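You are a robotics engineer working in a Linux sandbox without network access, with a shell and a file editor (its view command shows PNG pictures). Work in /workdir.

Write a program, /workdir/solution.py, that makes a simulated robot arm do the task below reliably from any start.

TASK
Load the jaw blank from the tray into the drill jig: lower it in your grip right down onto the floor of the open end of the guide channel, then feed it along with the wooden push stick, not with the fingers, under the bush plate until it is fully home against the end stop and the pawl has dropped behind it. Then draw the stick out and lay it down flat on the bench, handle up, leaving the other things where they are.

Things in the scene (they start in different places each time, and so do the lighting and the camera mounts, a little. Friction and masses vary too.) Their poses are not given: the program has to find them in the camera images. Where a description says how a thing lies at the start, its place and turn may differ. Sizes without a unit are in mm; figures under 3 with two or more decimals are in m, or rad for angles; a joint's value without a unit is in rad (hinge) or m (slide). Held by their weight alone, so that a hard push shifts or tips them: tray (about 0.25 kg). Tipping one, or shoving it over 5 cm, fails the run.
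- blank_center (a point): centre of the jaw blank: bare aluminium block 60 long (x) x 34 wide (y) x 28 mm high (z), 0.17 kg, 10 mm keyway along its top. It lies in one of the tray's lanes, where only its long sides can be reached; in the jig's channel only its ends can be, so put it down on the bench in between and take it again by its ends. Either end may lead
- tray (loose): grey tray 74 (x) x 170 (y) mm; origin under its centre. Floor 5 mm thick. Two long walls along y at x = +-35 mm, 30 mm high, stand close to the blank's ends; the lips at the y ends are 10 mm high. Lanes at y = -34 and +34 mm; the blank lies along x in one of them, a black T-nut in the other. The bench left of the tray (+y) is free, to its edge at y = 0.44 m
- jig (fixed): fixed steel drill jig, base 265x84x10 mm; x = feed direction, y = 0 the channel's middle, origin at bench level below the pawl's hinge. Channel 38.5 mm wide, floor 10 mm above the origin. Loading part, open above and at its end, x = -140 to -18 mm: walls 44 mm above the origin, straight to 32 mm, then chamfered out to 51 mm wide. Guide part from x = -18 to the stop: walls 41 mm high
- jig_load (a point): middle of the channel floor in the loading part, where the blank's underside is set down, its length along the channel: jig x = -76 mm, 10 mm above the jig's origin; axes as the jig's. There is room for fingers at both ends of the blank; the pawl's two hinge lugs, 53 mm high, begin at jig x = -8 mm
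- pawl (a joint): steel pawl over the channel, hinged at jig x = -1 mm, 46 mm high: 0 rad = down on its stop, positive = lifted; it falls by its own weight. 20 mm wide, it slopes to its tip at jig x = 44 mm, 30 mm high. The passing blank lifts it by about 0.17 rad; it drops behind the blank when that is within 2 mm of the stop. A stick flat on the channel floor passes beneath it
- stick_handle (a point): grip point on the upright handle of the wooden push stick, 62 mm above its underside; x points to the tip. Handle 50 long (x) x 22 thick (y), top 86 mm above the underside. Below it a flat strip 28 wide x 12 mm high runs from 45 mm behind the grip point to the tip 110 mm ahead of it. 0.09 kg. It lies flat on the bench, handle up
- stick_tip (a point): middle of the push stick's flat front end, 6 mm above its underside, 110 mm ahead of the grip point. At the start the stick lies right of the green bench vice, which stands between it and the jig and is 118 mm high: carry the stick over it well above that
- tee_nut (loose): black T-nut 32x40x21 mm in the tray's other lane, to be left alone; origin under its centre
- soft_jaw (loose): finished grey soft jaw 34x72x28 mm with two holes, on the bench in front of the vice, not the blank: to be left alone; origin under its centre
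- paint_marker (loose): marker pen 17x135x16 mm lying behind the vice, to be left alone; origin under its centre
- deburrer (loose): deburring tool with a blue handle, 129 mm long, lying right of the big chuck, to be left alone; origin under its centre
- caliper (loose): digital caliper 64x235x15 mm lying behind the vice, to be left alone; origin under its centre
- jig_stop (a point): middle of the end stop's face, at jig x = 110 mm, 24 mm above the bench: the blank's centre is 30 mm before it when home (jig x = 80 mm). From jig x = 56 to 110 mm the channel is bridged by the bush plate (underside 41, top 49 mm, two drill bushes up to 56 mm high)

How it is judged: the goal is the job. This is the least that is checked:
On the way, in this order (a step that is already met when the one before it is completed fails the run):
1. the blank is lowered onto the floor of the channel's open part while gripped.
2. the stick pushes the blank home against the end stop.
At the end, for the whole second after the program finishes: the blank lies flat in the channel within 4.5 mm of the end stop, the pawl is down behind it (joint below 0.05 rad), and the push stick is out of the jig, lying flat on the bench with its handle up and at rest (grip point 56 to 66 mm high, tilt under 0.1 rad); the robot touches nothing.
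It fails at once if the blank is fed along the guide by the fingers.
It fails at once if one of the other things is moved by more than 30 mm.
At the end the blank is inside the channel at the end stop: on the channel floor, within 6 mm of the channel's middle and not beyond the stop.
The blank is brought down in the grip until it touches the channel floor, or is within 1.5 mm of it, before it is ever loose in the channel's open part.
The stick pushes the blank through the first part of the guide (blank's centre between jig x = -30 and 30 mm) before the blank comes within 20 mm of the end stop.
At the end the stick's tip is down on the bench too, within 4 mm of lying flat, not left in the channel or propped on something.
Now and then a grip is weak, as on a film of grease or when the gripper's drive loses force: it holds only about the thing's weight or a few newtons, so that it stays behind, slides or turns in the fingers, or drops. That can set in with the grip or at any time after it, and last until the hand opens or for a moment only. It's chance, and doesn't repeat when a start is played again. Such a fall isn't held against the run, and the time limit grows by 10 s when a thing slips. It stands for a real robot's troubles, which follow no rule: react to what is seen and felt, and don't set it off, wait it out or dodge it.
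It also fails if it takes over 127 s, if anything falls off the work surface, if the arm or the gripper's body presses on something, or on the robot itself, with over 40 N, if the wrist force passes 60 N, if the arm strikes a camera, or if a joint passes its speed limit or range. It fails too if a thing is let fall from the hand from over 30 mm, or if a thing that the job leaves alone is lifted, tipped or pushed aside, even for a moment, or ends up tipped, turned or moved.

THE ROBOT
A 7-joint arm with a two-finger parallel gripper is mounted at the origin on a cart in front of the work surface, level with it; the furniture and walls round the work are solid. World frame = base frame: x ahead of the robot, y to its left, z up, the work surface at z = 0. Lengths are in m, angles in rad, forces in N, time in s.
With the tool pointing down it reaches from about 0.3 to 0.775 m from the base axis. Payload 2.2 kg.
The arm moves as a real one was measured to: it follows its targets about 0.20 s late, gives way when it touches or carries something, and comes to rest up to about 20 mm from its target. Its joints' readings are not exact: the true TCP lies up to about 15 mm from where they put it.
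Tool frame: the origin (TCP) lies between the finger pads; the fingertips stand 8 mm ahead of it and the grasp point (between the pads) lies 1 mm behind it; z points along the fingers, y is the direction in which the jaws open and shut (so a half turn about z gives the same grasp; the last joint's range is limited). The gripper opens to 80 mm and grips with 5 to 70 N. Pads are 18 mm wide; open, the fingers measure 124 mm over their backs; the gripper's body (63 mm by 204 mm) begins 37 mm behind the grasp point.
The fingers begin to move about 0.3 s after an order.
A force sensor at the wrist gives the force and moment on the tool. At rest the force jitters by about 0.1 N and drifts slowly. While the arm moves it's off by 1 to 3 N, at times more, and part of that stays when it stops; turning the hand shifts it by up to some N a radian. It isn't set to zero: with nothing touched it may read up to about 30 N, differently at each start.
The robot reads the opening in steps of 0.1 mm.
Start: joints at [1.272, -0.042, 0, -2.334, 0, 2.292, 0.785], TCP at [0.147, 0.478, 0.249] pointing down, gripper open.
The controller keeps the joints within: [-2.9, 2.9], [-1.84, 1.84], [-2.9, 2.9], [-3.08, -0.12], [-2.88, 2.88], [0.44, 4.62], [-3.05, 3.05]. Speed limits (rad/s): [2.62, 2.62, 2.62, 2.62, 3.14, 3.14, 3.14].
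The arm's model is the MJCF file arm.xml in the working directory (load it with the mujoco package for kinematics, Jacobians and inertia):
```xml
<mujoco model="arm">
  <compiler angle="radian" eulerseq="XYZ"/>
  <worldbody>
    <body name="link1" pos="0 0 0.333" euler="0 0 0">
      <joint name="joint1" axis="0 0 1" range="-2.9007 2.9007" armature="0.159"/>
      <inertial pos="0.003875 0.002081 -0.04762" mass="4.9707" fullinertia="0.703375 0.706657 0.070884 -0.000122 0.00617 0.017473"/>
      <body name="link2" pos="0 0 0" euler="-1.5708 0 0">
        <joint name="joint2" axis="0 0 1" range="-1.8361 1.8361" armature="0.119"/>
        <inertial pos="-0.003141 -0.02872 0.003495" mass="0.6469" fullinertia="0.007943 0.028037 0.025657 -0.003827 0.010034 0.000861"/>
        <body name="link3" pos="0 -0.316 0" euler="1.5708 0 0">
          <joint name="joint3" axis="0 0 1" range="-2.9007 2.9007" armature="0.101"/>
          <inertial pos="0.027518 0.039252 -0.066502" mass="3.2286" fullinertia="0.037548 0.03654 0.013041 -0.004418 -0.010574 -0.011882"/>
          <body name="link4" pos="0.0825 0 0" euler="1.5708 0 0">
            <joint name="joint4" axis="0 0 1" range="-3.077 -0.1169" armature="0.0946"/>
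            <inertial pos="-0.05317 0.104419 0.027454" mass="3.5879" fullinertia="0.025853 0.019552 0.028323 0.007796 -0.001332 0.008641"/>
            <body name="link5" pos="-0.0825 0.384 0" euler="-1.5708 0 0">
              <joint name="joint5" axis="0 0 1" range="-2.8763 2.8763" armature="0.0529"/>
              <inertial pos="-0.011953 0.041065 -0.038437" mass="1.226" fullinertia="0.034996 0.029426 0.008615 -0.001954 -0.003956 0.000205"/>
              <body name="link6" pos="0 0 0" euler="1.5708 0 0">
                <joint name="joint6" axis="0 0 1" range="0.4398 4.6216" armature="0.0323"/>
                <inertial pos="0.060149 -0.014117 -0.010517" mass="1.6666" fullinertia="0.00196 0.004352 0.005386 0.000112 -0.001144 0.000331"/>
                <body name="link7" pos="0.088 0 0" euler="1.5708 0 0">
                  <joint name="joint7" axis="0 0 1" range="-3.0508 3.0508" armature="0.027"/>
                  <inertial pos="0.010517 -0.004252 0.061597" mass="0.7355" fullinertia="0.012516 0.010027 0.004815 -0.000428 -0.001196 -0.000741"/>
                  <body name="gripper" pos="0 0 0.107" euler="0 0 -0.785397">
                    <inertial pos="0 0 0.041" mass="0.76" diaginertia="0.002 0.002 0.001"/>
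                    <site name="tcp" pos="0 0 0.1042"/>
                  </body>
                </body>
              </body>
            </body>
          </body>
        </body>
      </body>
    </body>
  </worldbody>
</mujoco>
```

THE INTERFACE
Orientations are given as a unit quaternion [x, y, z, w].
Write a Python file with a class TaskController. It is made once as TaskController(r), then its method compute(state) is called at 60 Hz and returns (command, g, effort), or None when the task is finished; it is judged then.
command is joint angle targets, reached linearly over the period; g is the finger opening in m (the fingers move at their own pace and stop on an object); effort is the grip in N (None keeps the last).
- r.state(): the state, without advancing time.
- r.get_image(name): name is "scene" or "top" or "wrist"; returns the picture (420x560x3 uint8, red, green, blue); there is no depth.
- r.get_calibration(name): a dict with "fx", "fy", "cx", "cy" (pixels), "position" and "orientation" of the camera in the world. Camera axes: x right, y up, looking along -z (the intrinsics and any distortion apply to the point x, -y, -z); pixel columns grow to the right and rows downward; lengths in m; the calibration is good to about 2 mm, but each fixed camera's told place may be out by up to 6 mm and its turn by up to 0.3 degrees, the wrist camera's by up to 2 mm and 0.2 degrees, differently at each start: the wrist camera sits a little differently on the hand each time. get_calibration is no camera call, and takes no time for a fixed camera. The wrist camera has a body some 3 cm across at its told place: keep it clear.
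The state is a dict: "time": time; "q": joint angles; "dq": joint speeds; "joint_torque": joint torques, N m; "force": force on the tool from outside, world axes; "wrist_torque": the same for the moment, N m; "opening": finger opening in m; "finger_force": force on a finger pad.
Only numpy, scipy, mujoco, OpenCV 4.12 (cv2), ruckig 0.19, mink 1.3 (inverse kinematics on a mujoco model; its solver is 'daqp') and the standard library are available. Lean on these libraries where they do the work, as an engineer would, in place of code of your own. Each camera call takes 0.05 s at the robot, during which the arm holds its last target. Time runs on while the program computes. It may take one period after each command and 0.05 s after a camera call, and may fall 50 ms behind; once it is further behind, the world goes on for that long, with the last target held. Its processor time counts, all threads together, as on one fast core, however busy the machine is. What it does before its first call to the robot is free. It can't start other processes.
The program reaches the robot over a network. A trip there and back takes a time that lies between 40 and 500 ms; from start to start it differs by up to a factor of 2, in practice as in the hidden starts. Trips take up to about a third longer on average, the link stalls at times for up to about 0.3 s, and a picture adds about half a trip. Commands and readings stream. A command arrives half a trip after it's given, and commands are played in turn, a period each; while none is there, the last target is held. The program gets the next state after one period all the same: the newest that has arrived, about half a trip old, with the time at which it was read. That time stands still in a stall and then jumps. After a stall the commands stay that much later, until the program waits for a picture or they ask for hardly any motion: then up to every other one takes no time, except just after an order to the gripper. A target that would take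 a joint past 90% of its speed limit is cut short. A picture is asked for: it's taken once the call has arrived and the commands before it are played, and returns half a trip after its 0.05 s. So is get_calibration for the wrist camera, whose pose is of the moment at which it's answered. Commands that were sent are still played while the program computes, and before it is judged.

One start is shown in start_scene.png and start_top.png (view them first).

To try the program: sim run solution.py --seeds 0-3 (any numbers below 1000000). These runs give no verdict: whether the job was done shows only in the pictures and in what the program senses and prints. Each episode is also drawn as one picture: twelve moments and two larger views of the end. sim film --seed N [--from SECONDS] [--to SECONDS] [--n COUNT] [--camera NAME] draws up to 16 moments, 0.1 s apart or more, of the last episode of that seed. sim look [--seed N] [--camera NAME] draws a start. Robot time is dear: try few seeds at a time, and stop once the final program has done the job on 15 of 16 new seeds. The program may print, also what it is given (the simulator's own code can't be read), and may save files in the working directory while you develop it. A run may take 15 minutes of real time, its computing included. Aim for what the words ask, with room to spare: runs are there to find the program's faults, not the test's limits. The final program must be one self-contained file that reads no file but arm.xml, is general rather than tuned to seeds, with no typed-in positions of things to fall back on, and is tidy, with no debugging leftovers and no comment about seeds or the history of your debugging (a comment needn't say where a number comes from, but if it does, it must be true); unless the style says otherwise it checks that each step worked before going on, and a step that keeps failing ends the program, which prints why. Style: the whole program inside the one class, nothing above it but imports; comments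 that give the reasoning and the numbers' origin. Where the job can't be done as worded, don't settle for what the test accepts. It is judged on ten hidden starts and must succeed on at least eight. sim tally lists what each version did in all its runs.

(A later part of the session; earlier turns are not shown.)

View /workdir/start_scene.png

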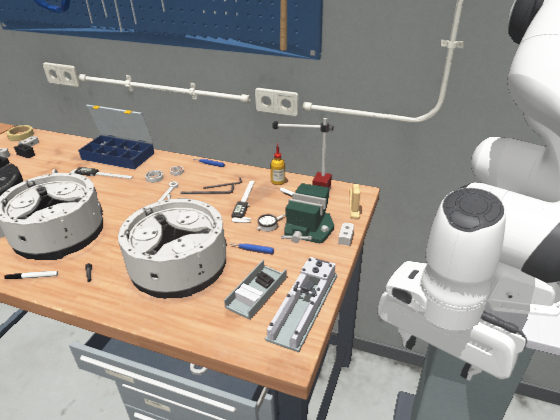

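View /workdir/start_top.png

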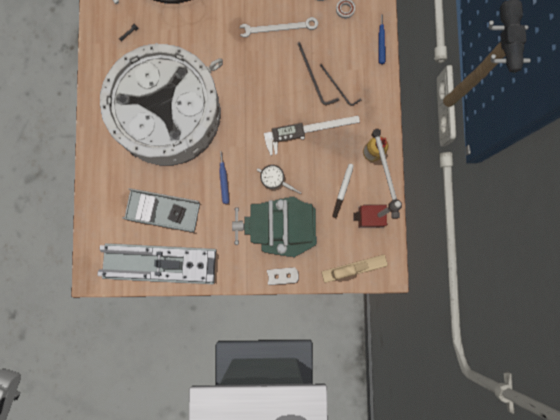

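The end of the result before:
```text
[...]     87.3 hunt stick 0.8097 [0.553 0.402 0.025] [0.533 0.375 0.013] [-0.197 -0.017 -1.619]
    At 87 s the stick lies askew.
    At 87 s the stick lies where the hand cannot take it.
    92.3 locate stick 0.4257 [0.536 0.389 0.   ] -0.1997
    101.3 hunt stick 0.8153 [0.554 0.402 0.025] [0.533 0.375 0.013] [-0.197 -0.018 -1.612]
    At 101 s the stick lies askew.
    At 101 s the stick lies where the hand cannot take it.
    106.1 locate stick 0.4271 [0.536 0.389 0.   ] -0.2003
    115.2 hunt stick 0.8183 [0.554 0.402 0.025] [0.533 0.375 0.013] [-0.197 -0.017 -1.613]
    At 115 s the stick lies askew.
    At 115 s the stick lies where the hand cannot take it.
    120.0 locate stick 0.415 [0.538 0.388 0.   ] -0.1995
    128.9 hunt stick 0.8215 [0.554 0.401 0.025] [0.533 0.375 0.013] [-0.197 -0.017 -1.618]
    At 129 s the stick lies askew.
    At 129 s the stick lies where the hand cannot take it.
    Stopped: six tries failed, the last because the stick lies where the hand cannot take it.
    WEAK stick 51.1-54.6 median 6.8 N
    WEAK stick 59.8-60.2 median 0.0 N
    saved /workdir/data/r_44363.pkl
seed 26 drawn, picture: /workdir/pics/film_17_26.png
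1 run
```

```bash
cd /workdir; cat dev/src.py | sed -n 1,560p
```

```bash
cd /workdir; cat dev/run.py; cat dev/f3.py; ls -la . data | head -100; sim tally
```

```text
from collections import deque
from itertools import combinations, product
from types import SimpleNamespace

import cv2
import mink
import mujoco
import numpy as np
import ruckig
from scipy.optimize import least_squares
from scipy.spatial.transform import Rotation


class TaskController:
    """Loads the jaw blank into the drill jig and feeds it home with the push stick.

    The job is a generator that yields once per control period. Poses are 4x4 matrices;
    the blank's frame is at its centre, the stick's on its underside below the grip point.
    """

    class Setback(Exception):
        """A step did not work; the message says why."""

    DT = 1 / 60

    # The arm, identified from logged motion. It is a soft spring and damper on the joints
    # plus one on the flange; left to itself, dry friction stops it some 10 mm off target.
    JOINT_STIFFNESS = np.diag([40.0, 30, 50, 25, 35, 25, 10])
    JOINT_DAMPING = np.diag([4.3, 6.35, 5, 5.1, 3.1, 2, 1])
    FLANGE_STIFFNESS = np.diag([400.0, 400, 400, 15, 15, 15])
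    FLANGE_DAMPING = np.diag([37.0, 37, 37, 2, 2, 2])
    DRY_FRICTION = np.array([0.84, 1.01, 0.77, 0.79, 0.81, 0.62, 0.375])
    TORQUE_BIAS = np.array([0.25, -0.49, 0.19, -0.47, 0.03, -0.22, 0.0])
    UNCARRIED_WEIGHT = np.array([0.0, 2.8, 7.3, 4.6, 7.9, 7.4, 0.0])  # N at the flange, by joint
    # True angle minus reading, from a bundle adjustment of wrist pictures of the jig.
    JOINT_OFFSET = np.array([0.0, 3.05, 6.28, -6.08, 30.5, -0.57, 0.0]) * 1e-3

    # Centres of the black sockets of the jig's ten screws, from the same adjustment.
    SOCKETS = np.array([(x, side * y, z) for x, y, z in (
        (-125, 30.2, 48.5), (-30, 30.2, 48.5), (20, 27, 45.5), (62, 28, 53.5), (103, 28, 53.5))
        for side in (1, -1)]) * 1e-3
    SOCKET_RADIUS = 0.0022

    # From the task's description.
    CHANNEL_FLOOR = 0.010
    TRAY_FLOOR = 0.005
    LANE_Y = 0.034
    LOAD_X = -0.076
    HOME_X = 0.080
    BLANK_LENGTH = 0.060
    STICK_TIP = 0.110
    BENCH_EDGE_Y = 0.44

    # Solids as boxes in mm: x, y and z range, and the radius of the edges. What the
    # description does not give was read off wrist pictures.
    BLANK = [(-30, 30, -17, 17, -14, 14, 0)]
    KEYWAY_FLANKS = [(-30, 30, -17, -5, 10, 14, 0), (-30, 30, 5, 17, 10, 14, 0)]
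    STICK = [(-45, 110, -14, 14, 0, 12, 2), (-25, 25, -11, 11, 10.5, 86, 6)]
    PAWL = [(12, 47.7, -10, 10, -2.6, 2.4, 0)]  # from its hinge, along its slope of 0.28 rad
    T_NUT = [(-20, 20, -16, 16, 5, 26, 0)]
    TRAY = [(33, 37, -85, 85, 0, 30, 0), (-37, -33, -85, 85, 0, 30, 0),
            (-37, 37, 82, 85, 0, 10, 0), (-37, 37, -85, -82, 0, 10, 0), (-37, 37, -85, 85, -9, 5, 0)]
    JIG = [(-140, 125, 19.3, 35, 0, 32, 0), (-140, 125, -35, -19.3, 0, 32, 0),
           (-140, 125, 25.5, 35, 32, 44, 0), (-140, 125, -35, -25.5, 32, 44, 0),
           (56, 125, -35, 35, 41, 49, 0), (-8, 6, -30, 30, 41, 53, 0), (-140, 125, -42, 42, -9, 10, 0)]
    # In the hand's frame: the gripper's body, the camera and the wrist.
    BODY = [(-32, 32, -102, 102, -104, -38, 0), (55, 87, -32, 0, -100, -68, 0), (-48, 48, -48, 48, -280, -104, 0)]

    # Speed along the path in m/s, and the change of wrist force in N that stops such a move.
    TRAVEL = (0.35, 15.0)
    NEAR = (0.10, 8.0)
    CREEP = (0.03, 12.0)
    RETREAT = (0.15, np.inf)
    GRIP_FORCE = 50.0
    # Share of a model's edges that a picture must show: true fits reach 0.7 and more.
    MATCH = 0.62

    def __init__(self, r):
        self.r = r
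        self.model = mujoco.MjModel.from_xml_path("arm.xml")
        self.data = mujoco.MjData(self.model)
        self.ik = mink.Configuration(self.model)
        self.ik_limits = [mink.ConfigurationLimit(self.model, min_distance_from_limits=0.06)]
        self.hand_task = mink.FrameTask("tcp", "site", position_cost=1.0, orientation_cost=0.3)
        # Holding joint 3 still uses up the redundancy and keeps its friction out of play.
        self.elbow_task = mink.PostureTask(self.model, cost=[0, 0, 1.0, 0, 0, 0, 0])
        self.otg = ruckig.Ruckig(6, self.DT)
        self.path, self.step = ruckig.InputParameter(6), ruckig.OutputParameter(6)
        self.path.synchronization = ruckig.Synchronization.Phase

        # widths: what the jaws close on along each axis; pose and doubt: where the thing is
        # thought to be, and within what; topple: the tilt from which it falls back flat.
        self.blank = SimpleNamespace(
            name="blank", boxes=self.BLANK, edges=self._edges(self.BLANK, self.KEYWAY_FLANKS), weight=1.7,
            grip_point=(0, 0, 0), widths=(0.060, 0.034, 0.028), topple=0.5, pose=None, doubt=0.012, spot=None)
        self.stick = SimpleNamespace(
            name="stick", boxes=self.STICK, edges=self._edges(self.STICK), weight=0.9,
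            grip_point=(0, 0, 0.062), widths=(0.050, 0.022), topple=0.15, pose=None, doubt=0.020, spot=None)
        self.pawl = SimpleNamespace(name="pawl", boxes=self.PAWL, edges=self._edges(self.PAWL))
        self.held, self.in_hand, self.held_width = None, np.eye(4), 0.0
        self.jig = self.tray = self.obstacles = self.overhead = None
        self.opening = 0.08
        self.forces = deque(maxlen=6)

        self.state = r.state()
        self.lens = r.get_calibration("wrist")
        self.trip = np.clip(r.state()["time"] - self.state["time"], 0.25, 0.5)
        self.mount = np.linalg.inv(self._fk(self.state["q"])) @ self._camera_pose(self.lens)
        self.offset = self.JOINT_OFFSET.copy()
        self.parked = self._hand()
        self.ik.update(self.state["q"] + self.offset)
        self.elbow_task.set_target(self.ik.q)
        self.path.current_position = self._coordinates(self.parked)
        self.q_ref, self.dq_ref = self.ik.q, np.zeros(7)
        self.sliding, self.trim = np.zeros(7), np.zeros(7)
        self.job = self._job()

    def compute(self, state):
        self.state = state
        self.forces.append(state["force"])
        try:
            next(self.job)
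        except StopIteration:
            return None
        except self.Setback as why:
            print(f"Stopped: {why}.")
            return None
        return self._command(), self.opening, self.GRIP_FORCE

    def _note(self, *a):
        pass

    # ---------------------------------------------------------------- the job

    def _job(self):
        self._survey()
        yield from self._persist(self._measure_jig)
        yield from self._persist(self._load_blank)
        for _ in range(2):
            yield from self._persist(self._feed_blank)
            yield from self._persist(self._lay_stick)
            short, pawl_down = yield from self._inspect()
            if short < 0.002 and pawl_down:
                print(f"Done: the blank is {1e3 * abs(short):.1f} mm from the stop with the pawl down behind it, "
                      "and the stick lies flat on the bench.")
                return
            # Feeding again takes 35 s of the 127 allowed.
            if self.state["time"] > 90:
                break
        raise self.Setback("the blank is not seen home with the pawl down")

    def _persist(self, step):
        """Runs a step until it works. A step starts from wherever the last try left things."""
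        for _ in range(6):
            try:
                return (yield from step())
            except self.Setback as why:
                print(f"At {self.state['time']:.0f} s {why}.")
                reason = why
                yield from self._back_off()
        raise self.Setback(f"six tries failed, the last because {reason}")

    def _load_blank(self):
        blank = self.blank
        if self.held:
            yield from self._put_aside()
        yield from self._find_flat(blank)
        if not self._ends_free(blank.pose):
            yield from self._grip_blank(by_ends=False)
            yield from self._put_aside()
            yield from self._find_flat(blank)
        yield from self._grip_blank(by_ends=True)

        # 12 mm of air over the screws on the channel's walls.
        seat = self._seat(self.LOAD_X)
        above = self._raised(seat, 0.050)
        yield from self._move(self._holding(above))
        yield from self._see_grip()
        if not self._upright_enough(self._holding(seat), 0.3) or abs(self.in_hand[0, 3]) > 0.007:
            raise self.Setback("the blank has shifted too far for the fingers to fit the channel")
        yield from self._move(self._holding(above), pace=self.NEAR)
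        yield from self._settle()
        yield from self._set_down(seat)

        yield from self._find(blank)
        x = self._in_jig(blank.pose)[0]
        if not (self._lies_flat(blank) and self._in_channel(blank.pose) and abs(x - self.LOAD_X) < 0.02):
            raise self.Setback("the blank does not lie flat in the open part of the channel")

    def _feed_blank(self):
        stick = self.stick
        if self.held and self._in_channel(self._held_pose()) and self._in_jig(self._held_pose())[0] > -0.13:
            # The channel floor carries it here, so a fresh grip needs no trip to the bench.
            yield from self._set_down(self._feeding(self._tip_x(), 0))
        elif self.held:
            yield from self._put_aside()
        yield from self._find_flat(stick)
        if self._in_channel(stick.pose):
            yield from self._grip(stick, self._stick_grasp(), 0.022, lift=0.002)
        else:
            yield from self._grip_stick()
            # Checked while still above the bench: at the channel's mouth the stick overhangs its edge.
            yield from self._carry(self._holding(self._feeding(-0.06, 0.08)))
            yield from self._see_grip()
            if not self._upright_enough(self._holding(self._feeding(0, 0)), 0.6):
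                raise self.Setback("the stick has turned too far in the fingers")
            start = min(self._in_jig(self.blank.pose)[0] - self.BLANK_LENGTH / 2 - 0.010, -0.040)
            yield from self._move(self._holding(self._feeding(start, 0.05)))
            yield from self._move(self._holding(self._feeding(start, 0.002)), pace=self.NEAR)
        yield from self._push()

    def _push(self):
        """Feeds with the strip 2 mm off the floor, so that only the blank is felt."""
        home = self.HOME_X - self.BLANK_LENGTH / 2
        yield from self._rest()
        unloaded = self._force()
        if self._tip_x() < home - 0.012:
            yield from self._move(self._holding(self._feeding(home - 0.012, 0.002)), pace=(0.06, 10.0))
        # The arm gives about 2 mm per N, so aiming past the stop presses the blank on it gently.
        # The stick may give in the fingers too: only the picture tells where its tip is.
        for beyond in (0.010, 0.014, 0.018):
            yield from self._move(self._holding(self._feeding(home + beyond, 0.002)), pace=(0.03, 15.0))
            yield from self._rest()
            resistance = (unloaded - self._force()) @ self.jig[:3, 0]
            yield from self._see_grip()
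            self._note("push", resistance, self._tip_x())
            if resistance > 2.5 and self._tip_x() > home - 0.002:
                self.blank.pose = self._seat(self.HOME_X)
                return
        raise self.Setback(f"the push ended {1e3 * (home - self._tip_x()):.0f} mm short at {resistance:.1f} N")

    def _lay_stick(self):
        stick = self.stick
        for _ in range(3):
            if self.held:
                yield from self._put_aside()
            yield from self._find_flat(stick)
            if not self._in_channel(stick.pose):
                return
            yield from self._grip(stick, self._stick_grasp(), 0.022, lift=0.002)
        raise self.Setback("the stick is still in the jig")

    def _inspect(self):
        """How far the blank is short of the stop, and whether the pawl is down, seen from the side."""
        yield from self._go_over(self._upright(self.jig @ (0.025, -0.04, 0.09, 1), self._yaw(self.jig) - np.pi / 2))
        view = yield from self._look(self.blank)
        shifts = np.arange(-0.012, 0.0021, 0.0005)[:, None] * self.jig[:3, 0]
        score, pose = self._fit(self.blank, [view], [self._seat(self.HOME_X)], shifts, self.jig, (2, 2, 0.1, 0.1, 0.1, 0.1))
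        short = self.HOME_X - self._in_jig(pose)[0] if score > 0.5 else np.inf
        hinge = self.jig @ self._pose((-0.001, 0, 0.046))
        down, up = (self._shown(self.pawl, hinge @ self._pose(turn=(0, 0.28 - lift, 0)), view) for lift in (0.0, 0.17))
        self._note("inspect", score, short, down, up)
        return short, down > up

    # ---------------------------------------------------------------- places

    def _in_jig(self, pose):
        return self._apply(np.linalg.inv(self.jig), pose[:3, 3])

    def _in_channel(self, pose):
        x, y, z = self._in_jig(pose)
        return -0.25 < x < self.HOME_X + 0.01 and abs(y) < 0.012 and z < 0.04 and abs(pose[:3, 0] @ self.jig[:3, 1]) < 0.15

    def _in_tray(self, pose):
        x, y, _ = self._apply(np.linalg.inv(self.tray), pose[:3, 3])
        return abs(x) < 0.037 and abs(y) < 0.085

    def _seat(self, x):
        """The blank on the channel floor at jig x; if held, so that the camera is on the robot's side."""
        seat = self.jig @ self._pose((x, 0, self.CHANNEL_FLOOR + self.blank.widths[2] / 2))
        if self.held is self.blank and self._holding(seat)[:2, 0] @ seat[:2, 3] > 0:
            seat = seat @ self._pose(turn=(0, 0, np.pi))
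        return seat

    def _feeding(self, tip_x, lift):
        """The stick along the channel, its tip at this jig x."""
        return self.jig @ self._pose((tip_x - self.STICK_TIP, 0, self.CHANNEL_FLOOR + lift))

    def _tip_x(self):
        return self._in_jig(self._held_pose() @ self._pose((self.STICK_TIP, 0, 0.006)))[0]

    def _flattened(self, thing, pose):
        """The thing lying flat on whatever floor is below this pose."""
        flat = self._standing(self._pose((*pose[:2, 3], 0), (0, 0, self._yaw(pose))), thing.boxes)
        if self._in_channel(flat):
            return self._raised(flat, self.CHANNEL_FLOOR)
        return self._raised(flat, self.TRAY_FLOOR * self._in_tray(flat))

    def _lies_flat(self, thing):
        """Within 0.05 rad and 4 mm, which is what a free fit from one picture can tell."""
        return thing.pose[2, 2] > np.cos(0.05) and abs(thing.pose[2, 3] - self._flattened(thing, thing.pose)[2, 3]) < 0.004

    def _free_spot(self, thing):
        """The place left of the tray with most room for the thing and the hand, off the edge."""
        def merit(spot):
            room = self._clearance(spot, thing.boxes)
            if thing is self.blank:
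                # The hand lets go of its sides and comes back crosswise for its ends.
                for yaw, opening in ((np.pi, 0.050), (np.pi / 2, 0.076)):
                    room = min(room, self._clearance(self._upright(spot[:3, 3], yaw), self._gripper(opening)))
            to_edge = self.BENCH_EDGE_Y - spot[1, 3] - self.blank.widths[1] / 2
            return 2 * min(room, 0.022) + min(to_edge, 0.04) - 0.05 * np.linalg.norm(spot[:2, 3])

        if thing.spot is None:
            x, y, _ = self.tray[:3, 3]
            thing.spot = max((self._standing(self._pose((x + dx, spot_y, 0)), thing.boxes)
                              for dx in np.arange(-0.03, 0.111, 0.01)
                              for spot_y in np.arange(self.BENCH_EDGE_Y - 0.025, min(y + 0.11, 0.41), -0.01)), key=merit)
            self._note("spot", thing.spot[:3, 3], merit(thing.spot))
        return thing.spot

    def _gripper(self, opening):
        """Boxes in the hand's frame: the two pads, the two fingers behind them, and the body."""
        half = 500 * opening
        return [(-wide, wide, *sorted((side * (half + inner), side * (half + outer))), *reach, 0)
                for wide, inner, outer, reach in ((10, 0.5, 14, (-11, 9)), (12, 4, 24, (-40, -10)))
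                for side in (1, -1)] + self.BODY

    def _clearance(self, pose, boxes):
        """Distance from boxes at this pose to the nearest obstacle, negative if they overlap."""
        local = self._apply(np.linalg.inv(pose), self.obstacles)
        room = 0.03
        for box in boxes:
            limits = np.reshape(box[:6], (3, 2)) * 1e-3
            outside = np.maximum(limits[:, 0] - local, local - limits[:, 1])
            outside = outside[(outside[:, 0] < room) & (outside[:, 1] < room) & (outside[:, 2] < room)]
            gaps = np.linalg.norm(np.maximum(outside, 0), axis=1) + np.minimum(outside.max(axis=1), 0)
            room = gaps.min(initial=room)
        return room

    # ---------------------------------------------------------------- handling

    def _held_pose(self):
        return self._hand() @ self.in_hand

    def _holding(self, pose):
        """Where the hand must be for the held thing to have this pose."""
        return pose @ np.linalg.inv(self.in_hand)

    def _blank_grasp(self, pose, by_ends):
        """The hand upright on the blank's centre, its camera on the side away from the big chuck."""
        yaw = self._yaw(pose) + by_ends * np.pi / 2
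        return self._upright(self._raised(pose, 0.001)[:3, 3], (yaw - 0.8) % np.pi + 0.8)

    def _ends_free(self, pose):
        return not self._in_tray(pose) and self._clearance(self._blank_grasp(pose, True), self._gripper(0.076)) > 0

    def _grip_blank(self, by_ends):
        grasp = self._blank_grasp(self.blank.pose, by_ends)
        # Next to the vice's screw, hold the blank nearer its top to keep the gripper's body off it.
        if self._clearance(grasp, self.BODY) < 0.006:
            grasp = self._raised(grasp, 0.008)
        # Out of the tray it need clear only walls of 30 mm, otherwise the jig's screws as well.
        lift = 0.035 if self._in_tray(grasp) else 0.060 - self.CHANNEL_FLOOR * self._in_channel(self.blank.pose)
        yield from self._grip(self.blank, grasp, self.blank.widths[0 if by_ends else 1], lift)

    def _stick_grasp(self):
        """The camera over the tail; if there is room, deep and near the centre of mass.

        By the stick's volume that lies 12 mm ahead of the grip point. The other choices draw
        back and lean away from the dial stand's post, or go higher and ahead to clear the vice.
        """
        pose, best = self.stick.pose, (-1.0, None)
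        for x, z, lean in ((8, 57, 0), (0, 57, 0), (13, 64, 0), (-7, 58, 0), (-7, 60, -0.2),
                           (13, 68, 0.25), (-9, 60, -0.4), (13, 73, 0.3)):
            grasp = self._upright(pose @ (x * 1e-3, 0, z * 1e-3, 1), self._yaw(pose) + np.pi)
            grasp = grasp @ self._pose(turn=(0, lean, 0))
            room = min(self._clearance(self._raised(grasp, up), self.BODY) for up in (0, 0.05))
            if room > 0.012:
                return grasp
            best = max(best, (room, grasp), key=lambda b: b[0])
        return best[1]

    def _grip_stick(self):
        yield from self._grip(self.stick, self._stick_grasp(), 0.022, lift=0.070)

    def _grip(self, thing, grasp, width, lift):
        """Takes the thing and lifts it. If the grip is felt to be weak, it is put straight back."""
        # 8 mm of play a side is ample, and keeps the fingers off the T-nut in the next lane.
        self.opening = width + 0.016
        yield from self._move(self._raised(grasp, 0.042))
        yield from self._await_fingers()
        yield from self._move(grasp, pace=self.NEAR)
        yield from self._settle()
        self.opening = 0.0
        yield from self._await_fingers()
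        self._note("grip", thing.name, self.state["opening"], self.state["finger_force"])
        if abs(self.state["opening"] - width) > 0.004:
            thing.doubt = 0.03
            raise self.Setback(f"the fingers closed to {1e3 * self.state['opening']:.0f} mm on the {thing.name}")
        self.held, self.held_width = thing, self.state["opening"]
        self.in_hand = self._squared(np.linalg.inv(self._hand()) @ thing.pose)
        try:
            yield from self._move(self._raised(grasp, lift), pace=self.NEAR, firmly=True)
        except self.Setback:
            if self.held:
                self.held = None
                yield from self._move(grasp, pace=(0.08, np.inf))
                yield from self._rest()
            thing.doubt = 0.015
            raise

    @staticmethod
    def _squared(in_hand):
        """The jaws centre a thing between them and turn one of its axes onto their own."""
        turn = in_hand[:3, :3]
        axis = turn[:, np.argmax(np.abs(turn[1]))]
        squared = in_hand.copy()
        squared[:3, :3] = Rotation.align_vectors([(0, np.sign(axis[1]), 0)], [axis])[0].as_matrix() @ turn
        squared[1, 3] = 0.0
        return squared

    def _carry(self, *poses):
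        """Through these hand poses; from beyond the jig's far end, first high over the vice."""
        start, over_jig = self._reference(), self.jig @ (-0.03, 0, 0, 1)
        if self._in_jig(start)[0] < 0.13:
            yield from self._move(*poses)
            return
        # The vice is 118 mm high; the thing's lowest corner passes at 155.
        lowest = self._corners(start @ self.in_hand, self.held.boxes)[:, 2].min()
        high = self._sidestep(self._raised(start, 0.155 - lowest))
        past = poses[0].copy()
        past[:3, 3] = (*over_jig[:2], high[2, 3])
        yield from self._move(high, past, *poses)

    def _put_aside(self, spot=None):
        """Sets the held thing down on the free bench left of the tray, lengthwise along x."""
        thing = self.held
        if spot is None:
            spot = self._free_spot(thing)
            if thing is self.blank and self._holding(spot)[:2, 0] @ (-1, 1) < 0:
                spot = spot @ self._pose(turn=(0, 0, np.pi))
            if not self._upright_enough(self._holding(spot), 0.55):
                others = sorted(self._placements(thing, np.linalg.inv(self.in_hand), self.held_width), key=lambda p: -p[0])
                spot = next((other for _, other in others if self._reachable(self._holding(other))), spot)
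        if thing is self.stick and self._in_channel(self._held_pose()) and self._tip_x() > -0.030:
            # Out from under the pawl, to where the channel is open above.
            yield from self._move(self._holding(self._feeding(-0.030, 0.002)), pace=self.NEAR)
        start = self._reference()
        height = 0.040 if thing is self.blank and self._in_tray(start) else 0.070
        rise = height - self._corners(start @ self.in_hand, thing.boxes)[:, 2].min()
        yield from self._move(self._raised(start, max(rise, 0)), pace=self.NEAR)
        yield from self._carry(self._holding(self._raised(spot, height)), self._holding(self._raised(spot, 0.025)))
        yield from self._see_grip()
        yield from self._set_down(spot)

    def _set_down(self, pose):
        """Lowers the held thing until the wrist feels it rest where it should, and only then lets go."""
        thing = self.held
        yield from self._move(self._holding(self._raised(pose, 0.008)), pace=(0.06, 7.0))
        yield from self._rest()
        hanging = self._force()
        # Pressing 5 mm past the surface makes about 2.5 N.
        for depth in (0.005, 0.009, 0.013):
            yield from self._move(self._holding(self._raised(pose, -depth)), pace=self.CREEP)
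            yield from self._rest()
            support = (self._force() - hanging)[2]
            self._note("down", support, self._held_pose()[2, 3] - pose[2, 3])
            if support > 1.4:
                break
        if support < 1.4 or self._held_pose()[2, 3] - pose[2, 3] > 0.0025:
            # It may have slid in the fingers, and then the picture tells whether it is down.
            yield from self._see_grip()
            gap = self._corners(self._held_pose(), thing.boxes)[:, 2].min() - self._corners(pose, thing.boxes)[:, 2].min()
            if gap > 0.0025:
                raise self.Setback(f"the {thing.name} stopped {1e3 * gap:.0f} mm above its place")
        thing.pose, thing.doubt = pose, 0.010 if pose[2, 2] > 0.99 else 0.03
        self.opening = self.held_width + 0.016
        # Stop pressing, or the hand would sink once the fingers let go.
        self.held = None
        yield from self._move(self._raised(self._hand(), -0.002), pace=self.CREEP)
        yield from self._await_fingers()
        yield from self._move(self._raised(self._reference(), 0.045), pace=self.NEAR)

    def _back_off(self):
        """Comes to rest without pressing on anything and, if empty-handed, opens and rises."""
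        held, self.held = self.held, None
        yield from self._move(self._hand(), pace=self.RETREAT)
        if held:
            yield from self._rest()
            self.held = held
            if self._still_held():
                return
            self._give_up_grip()
        self.opening = min(max(self.held_width, self.state["opening"]) + 0.016, 0.08)
        yield from self._await_fingers()
        yield from self._move(self._raised(self._reference(), 0.05), pace=self.RETREAT)

    def _still_held(self):
        return self.state["opening"] > self.held_width - 0.004

    def _give_up_grip(self):
        self.held.pose, self.held.doubt = self._held_pose(), 0.03
        self.held = None

    def _right(self, thing):
        """Takes a thing that lies tilted, propped or on its side, and sets it on the free bench.

        Every way of closing the jaws on it is paired with every way of setting it down.
        """
        plans = []
        for (axis, width), side, angle in product(enumerate(thing.widths), (1, -1), np.arange(-12, 12) * np.pi / 12):
            jaw = side * np.eye(3)[axis]
            ahead = np.cos(angle) * np.eye(3)[axis - 1] + np.sin(angle) * np.eye(3)[axis - 2]
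            grip = self._pose(thing.grip_point - 0.004 * ahead)
            grip[:3, :3] = np.c_[np.cross(jaw, ahead), jaw, ahead]
            pick = thing.pose @ grip
            if not self._upright_enough(pick, 0.9) or (thing is self.stick and ahead[2] > -0.6):
                continue
            room = self._hand_room(pick, width)
            if room > -0.003:
                plans += [(merit + min(room, 0.006) - 0.02 * pick[2, 2], pick, width, spot, spot @ grip)
                          for merit, spot in self._placements(thing, grip, width)]
        for merit, pick, width, spot, place in sorted(plans, key=lambda p: -p[0])[:30]:
            if self._reachable(pick) and self._reachable(place):
                self._note("right", merit, width, self._coordinates(pick), self._coordinates(place))
                self.opening = width + 0.016
                yield from self._move(self._at_height(pick, self._reference()[2, 3]))
                yield from self._grip(thing, pick, width, lift=0.05)
                yield from self._put_aside(spot)
                return
        raise self.Setback(f"the {thing.name} lies where the hand cannot take it")

    def _placements(self, thing, grip, width):
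        """Ways to set the thing down with the hand at this pose on it, each with its merit.

        Where the hand would lean far, the thing is let go tilted and falls flat by itself. A
        blank that cannot be righted in this grip is laid on its side, for the next one.
        """
        centre = self._corners(self._free_spot(thing), thing.boxes[:1]).mean(axis=0)
        placements = []
        for roll in (0, np.pi / 2, -np.pi / 2) if thing is self.blank else (0,):
            rest = self._pose(turn=(roll, 0, 0))
            ahead = (rest @ grip)[:3, 2]
            upwards = np.cross(ahead, (0, 0, -1)) / (np.hypot(*ahead[:2]) + 1e-9)
            rest = self._pose(turn=upwards * np.clip(np.arccos(np.clip(-ahead[2], -1, 1)) - 0.5, 0, thing.topple)) @ rest
            for yaw in np.arange(4) * np.pi / 2 if self._upright_enough(rest @ grip, 0.9) else ():
                spot = self._pose(turn=(0, 0, yaw)) @ rest
                spot[:3, 3] = centre - self._corners(spot, thing.boxes[:1]).mean(axis=0)
                spot = self._standing(spot, thing.boxes)
                room = min(self._hand_room(spot @ grip, width), self._clearance(spot, thing.boxes),
                           self.BENCH_EDGE_Y - self._corners(spot, thing.boxes)[:, 1].max())
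                if room > 0:
                    placements.append((min(room, 0.006) - 0.02 * (spot @ grip)[2, 2] - 0.015 * abs(roll), spot))
        return placements

    def _hand_room(self, hand, width):
        """Room round the hand, opened for this width, to the obstacles and the bench."""
        gripper = self._gripper(width + 0.016)
        return min(self._clearance(hand, gripper), self._corners(hand, gripper)[:, 2].min())

    # ---------------------------------------------------------------- the overhead camera

    def _plan_view(self):
        """The overhead picture as a plan in 2 mm cells of all within reach, at the things' height."""
        lens = self.r.get_calibration("top")
        view = SimpleNamespace(lens=lens, pose=self._camera_pose(lens))
        view.grid = np.stack(np.meshgrid(np.arange(0.30, 0.80, 0.002), np.arange(-0.50, 0.50, 0.002), [0.025],
                                         indexing="ij"), -1)[:, :, 0]
        view.image = cv2.remap(self.r.get_image("top"), self._project(view, view.grid).astype(np.float32), None,
```

```text
import sys; sys.path.insert(0,'/workdir/dev')
import numpy as np, pickle, time, src
np.set_printoptions(precision=3,suppress=True,linewidth=170)
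class TaskController(src.TaskController):
    def __init__(s,r):
        s.log=[]; s.fits=[]; s.views=[]; s.notes=[]
        super().__init__(r)
    def _note(s,*a):
        a=[round(float(x),4) if isinstance(x,(float,np.floating)) else x for x in a]
        s.notes.append((s.state['time'],a))
        if a[0] not in ('stand','tray','stick','dial stand','settle','spot','jig'): print('%.1f'%s.state['time'],*a)
    def _fit(s,thing,view,guesses,shifts,frame,spread,**k):
        t=time.process_time(); out=super()._fit(thing,view,guesses,shifts,frame,spread,**k)
        s.fits.append(dict(name=thing.name,views=view,guesses=guesses,shifts=shifts,spread=spread,frame=frame,out=out,jig=s.jig,tray=s.tray,t=s.state['time'],cpu=time.process_time()-t,held=s.held is not None))
        return out
    def _look(s,th=None):
        v=yield from super()._look(th); s.views.append(v); return v
    faults=[]; until=-1
    def _fit_any_way(s,thing,view,middle,overhead):
        s.hunts=getattr(s,'hunts',[])+[(thing.name,view,middle,overhead)]
        return super()._fit_any_way(thing,view,middle,overhead)
    def compute(s,st):
        try: o=super().compute(st)
        except Exception:
            import traceback; traceback.print_exc(file=sys.stdout); o=None
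        if o is None:
            w=[(l[0]['time'],l[0]['finger_force'],l[4]) for l in s.log if l[4] and l[0]['finger_force']<45]
            for g in np.split(np.arange(len(w)),np.where(np.diff([x[0] for x in w])>1.2)[0]+1):
                if len(g): print('WEAK %s %.1f-%.1f median %.1f N'%(w[g[0]][2],w[g[0]][0],w[g[-1]][0],np.median([w[i][1] for i in g])))
            for v in s.views: v.maps=v.foreign=None
            fn='/workdir/data/r_%d.pkl'%(abs(s.jig[0,3])*1e5 if s.jig is not None else 0); print('saved',fn)
            pickle.dump(dict(log=s.log,fits=s.fits,views=s.views,notes=s.notes,jig=s.jig,tray=s.tray,offset=s.offset,mount=s.mount,obstacles=s.obstacles,hunts=getattr(s,'hunts',[])),open(fn,'wb'))
        else: s.log.append((st,o[0],o[1],s.q_ref.copy(),s.held.name if s.held else ''))
        if o is not None:
            if s.faults and s.held and s.faults[0](s): s.faults=s.faults[1:]; s.until=len(s.log)+18; s.fw=s.held_width+.006; print('FAULT at %.1f'%st['time'],s._reference()[:3,3])
            if len(s.log)<s.until: o=(o[0],s.fw,o[2])
        return o
import sys; sys.path.insert(0,'/workdir/dev')
import run
class TaskController(run.TaskController):
    faults=[lambda s: s.held is s.stick and s._in_channel(s._held_pose()) and s._tip_x()>-.05, lambda s: s.held is s.stick and s._reference()[0,3]>.5]
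.:
total 656
drwxr-xr-x  5 agent agent   4096 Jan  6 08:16 .
drwxr-xr-x 23 root  root    4096 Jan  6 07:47 ..
-rw-r--r--  1 agent agent    119 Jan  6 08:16 MUJOCO_LOG.TXT
-rw-r--r--  1 agent agent   2539 Jan  1  1970 arm.xml
drwxr-xr-x  3 agent agent   4096 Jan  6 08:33 data
drwxr-xr-x  2 agent agent   4096 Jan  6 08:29 dev
drwxr-xr-x  2 agent agent   4096 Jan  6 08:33 pics
-rw-r--r--  1 agent agent 349219 Jan  1  1970 start_scene.png
-rw-r--r--  1 agent agent 287743 Jan  1  1970 start_top.png

data:
total 127032
drwxr-xr-x 3 agent agent     4096 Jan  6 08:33 .
drwxr-xr-x 5 agent agent     4096 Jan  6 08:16 ..
drwxr-xr-x 2 agent agent     4096 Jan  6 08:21 old
-rw-r--r-- 1 agent agent  2118148 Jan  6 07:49 p0.pkl
-rw-r--r-- 1 agent agent 10335377 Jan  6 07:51 p1_21866.pkl
-rw-r--r-- 1 agent agent 10335377 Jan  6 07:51 p1_21869.pkl
-rw-r--r-- 1 agent agent 14172363 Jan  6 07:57 p2_22235.pkl
-rw-r--r-- 1 agent agent 19307635 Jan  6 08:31 r_42155.pkl
-rw-r--r-- 1 agent agent 13550729 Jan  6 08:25 r_42450.pkl
-rw-r--r-- 1 agent agent 16488153 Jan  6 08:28 r_42452.pkl
-rw-r--r-- 1 agent agent 22568126 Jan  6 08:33 r_44363.pkl
-rw-r--r-- 1 agent agent 21169977 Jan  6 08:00 tops.pkl
version 1, dev/p0.py: 1 runs, on seeds 1; peak wrist force 0 N, highest fall 0 mm, largest shift of a thing to be left alone 0 mm
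version 2, dev/p1.py: 2 runs, on seeds 1-2; peak wrist force 2 N, highest fall 0 mm, largest shift of a thing to be left alone 0 mm
version 3, dev/p2.py: 1 runs, on seeds 3; peak wrist force 1 N, highest fall 0 mm, largest shift of a thing to be left alone 0 mm
version 4, dev/run.py: 5 runs, on seeds 1-5; peak wrist force 9 N, highest fall 0 mm, largest shift of a thing to be left alone 0 mm
version 5, dev/run.py: 4 runs, on seeds 6,20,27,30; peak wrist force 11 N, highest fall 0 mm, largest shift of a thing to be left alone 0 mm
version 6, dev/f1.py: 2 runs, on seeds 27; peak wrist force 10 N, highest fall 24 mm, largest shift of a thing to be left alone 14 mm
version 7, dev/f2.py: 1 runs, on seeds 13; peak wrist force 20 N, highest fall 90 mm, largest shift of a thing to be left alone 0 mm
version 8, dev/f3.py: 1 runs, on seeds 26; peak wrist force 7 N, highest fall 32 mm, largest shift of a thing to be left alone 0 mm
The program as it stands hasn't run.
```

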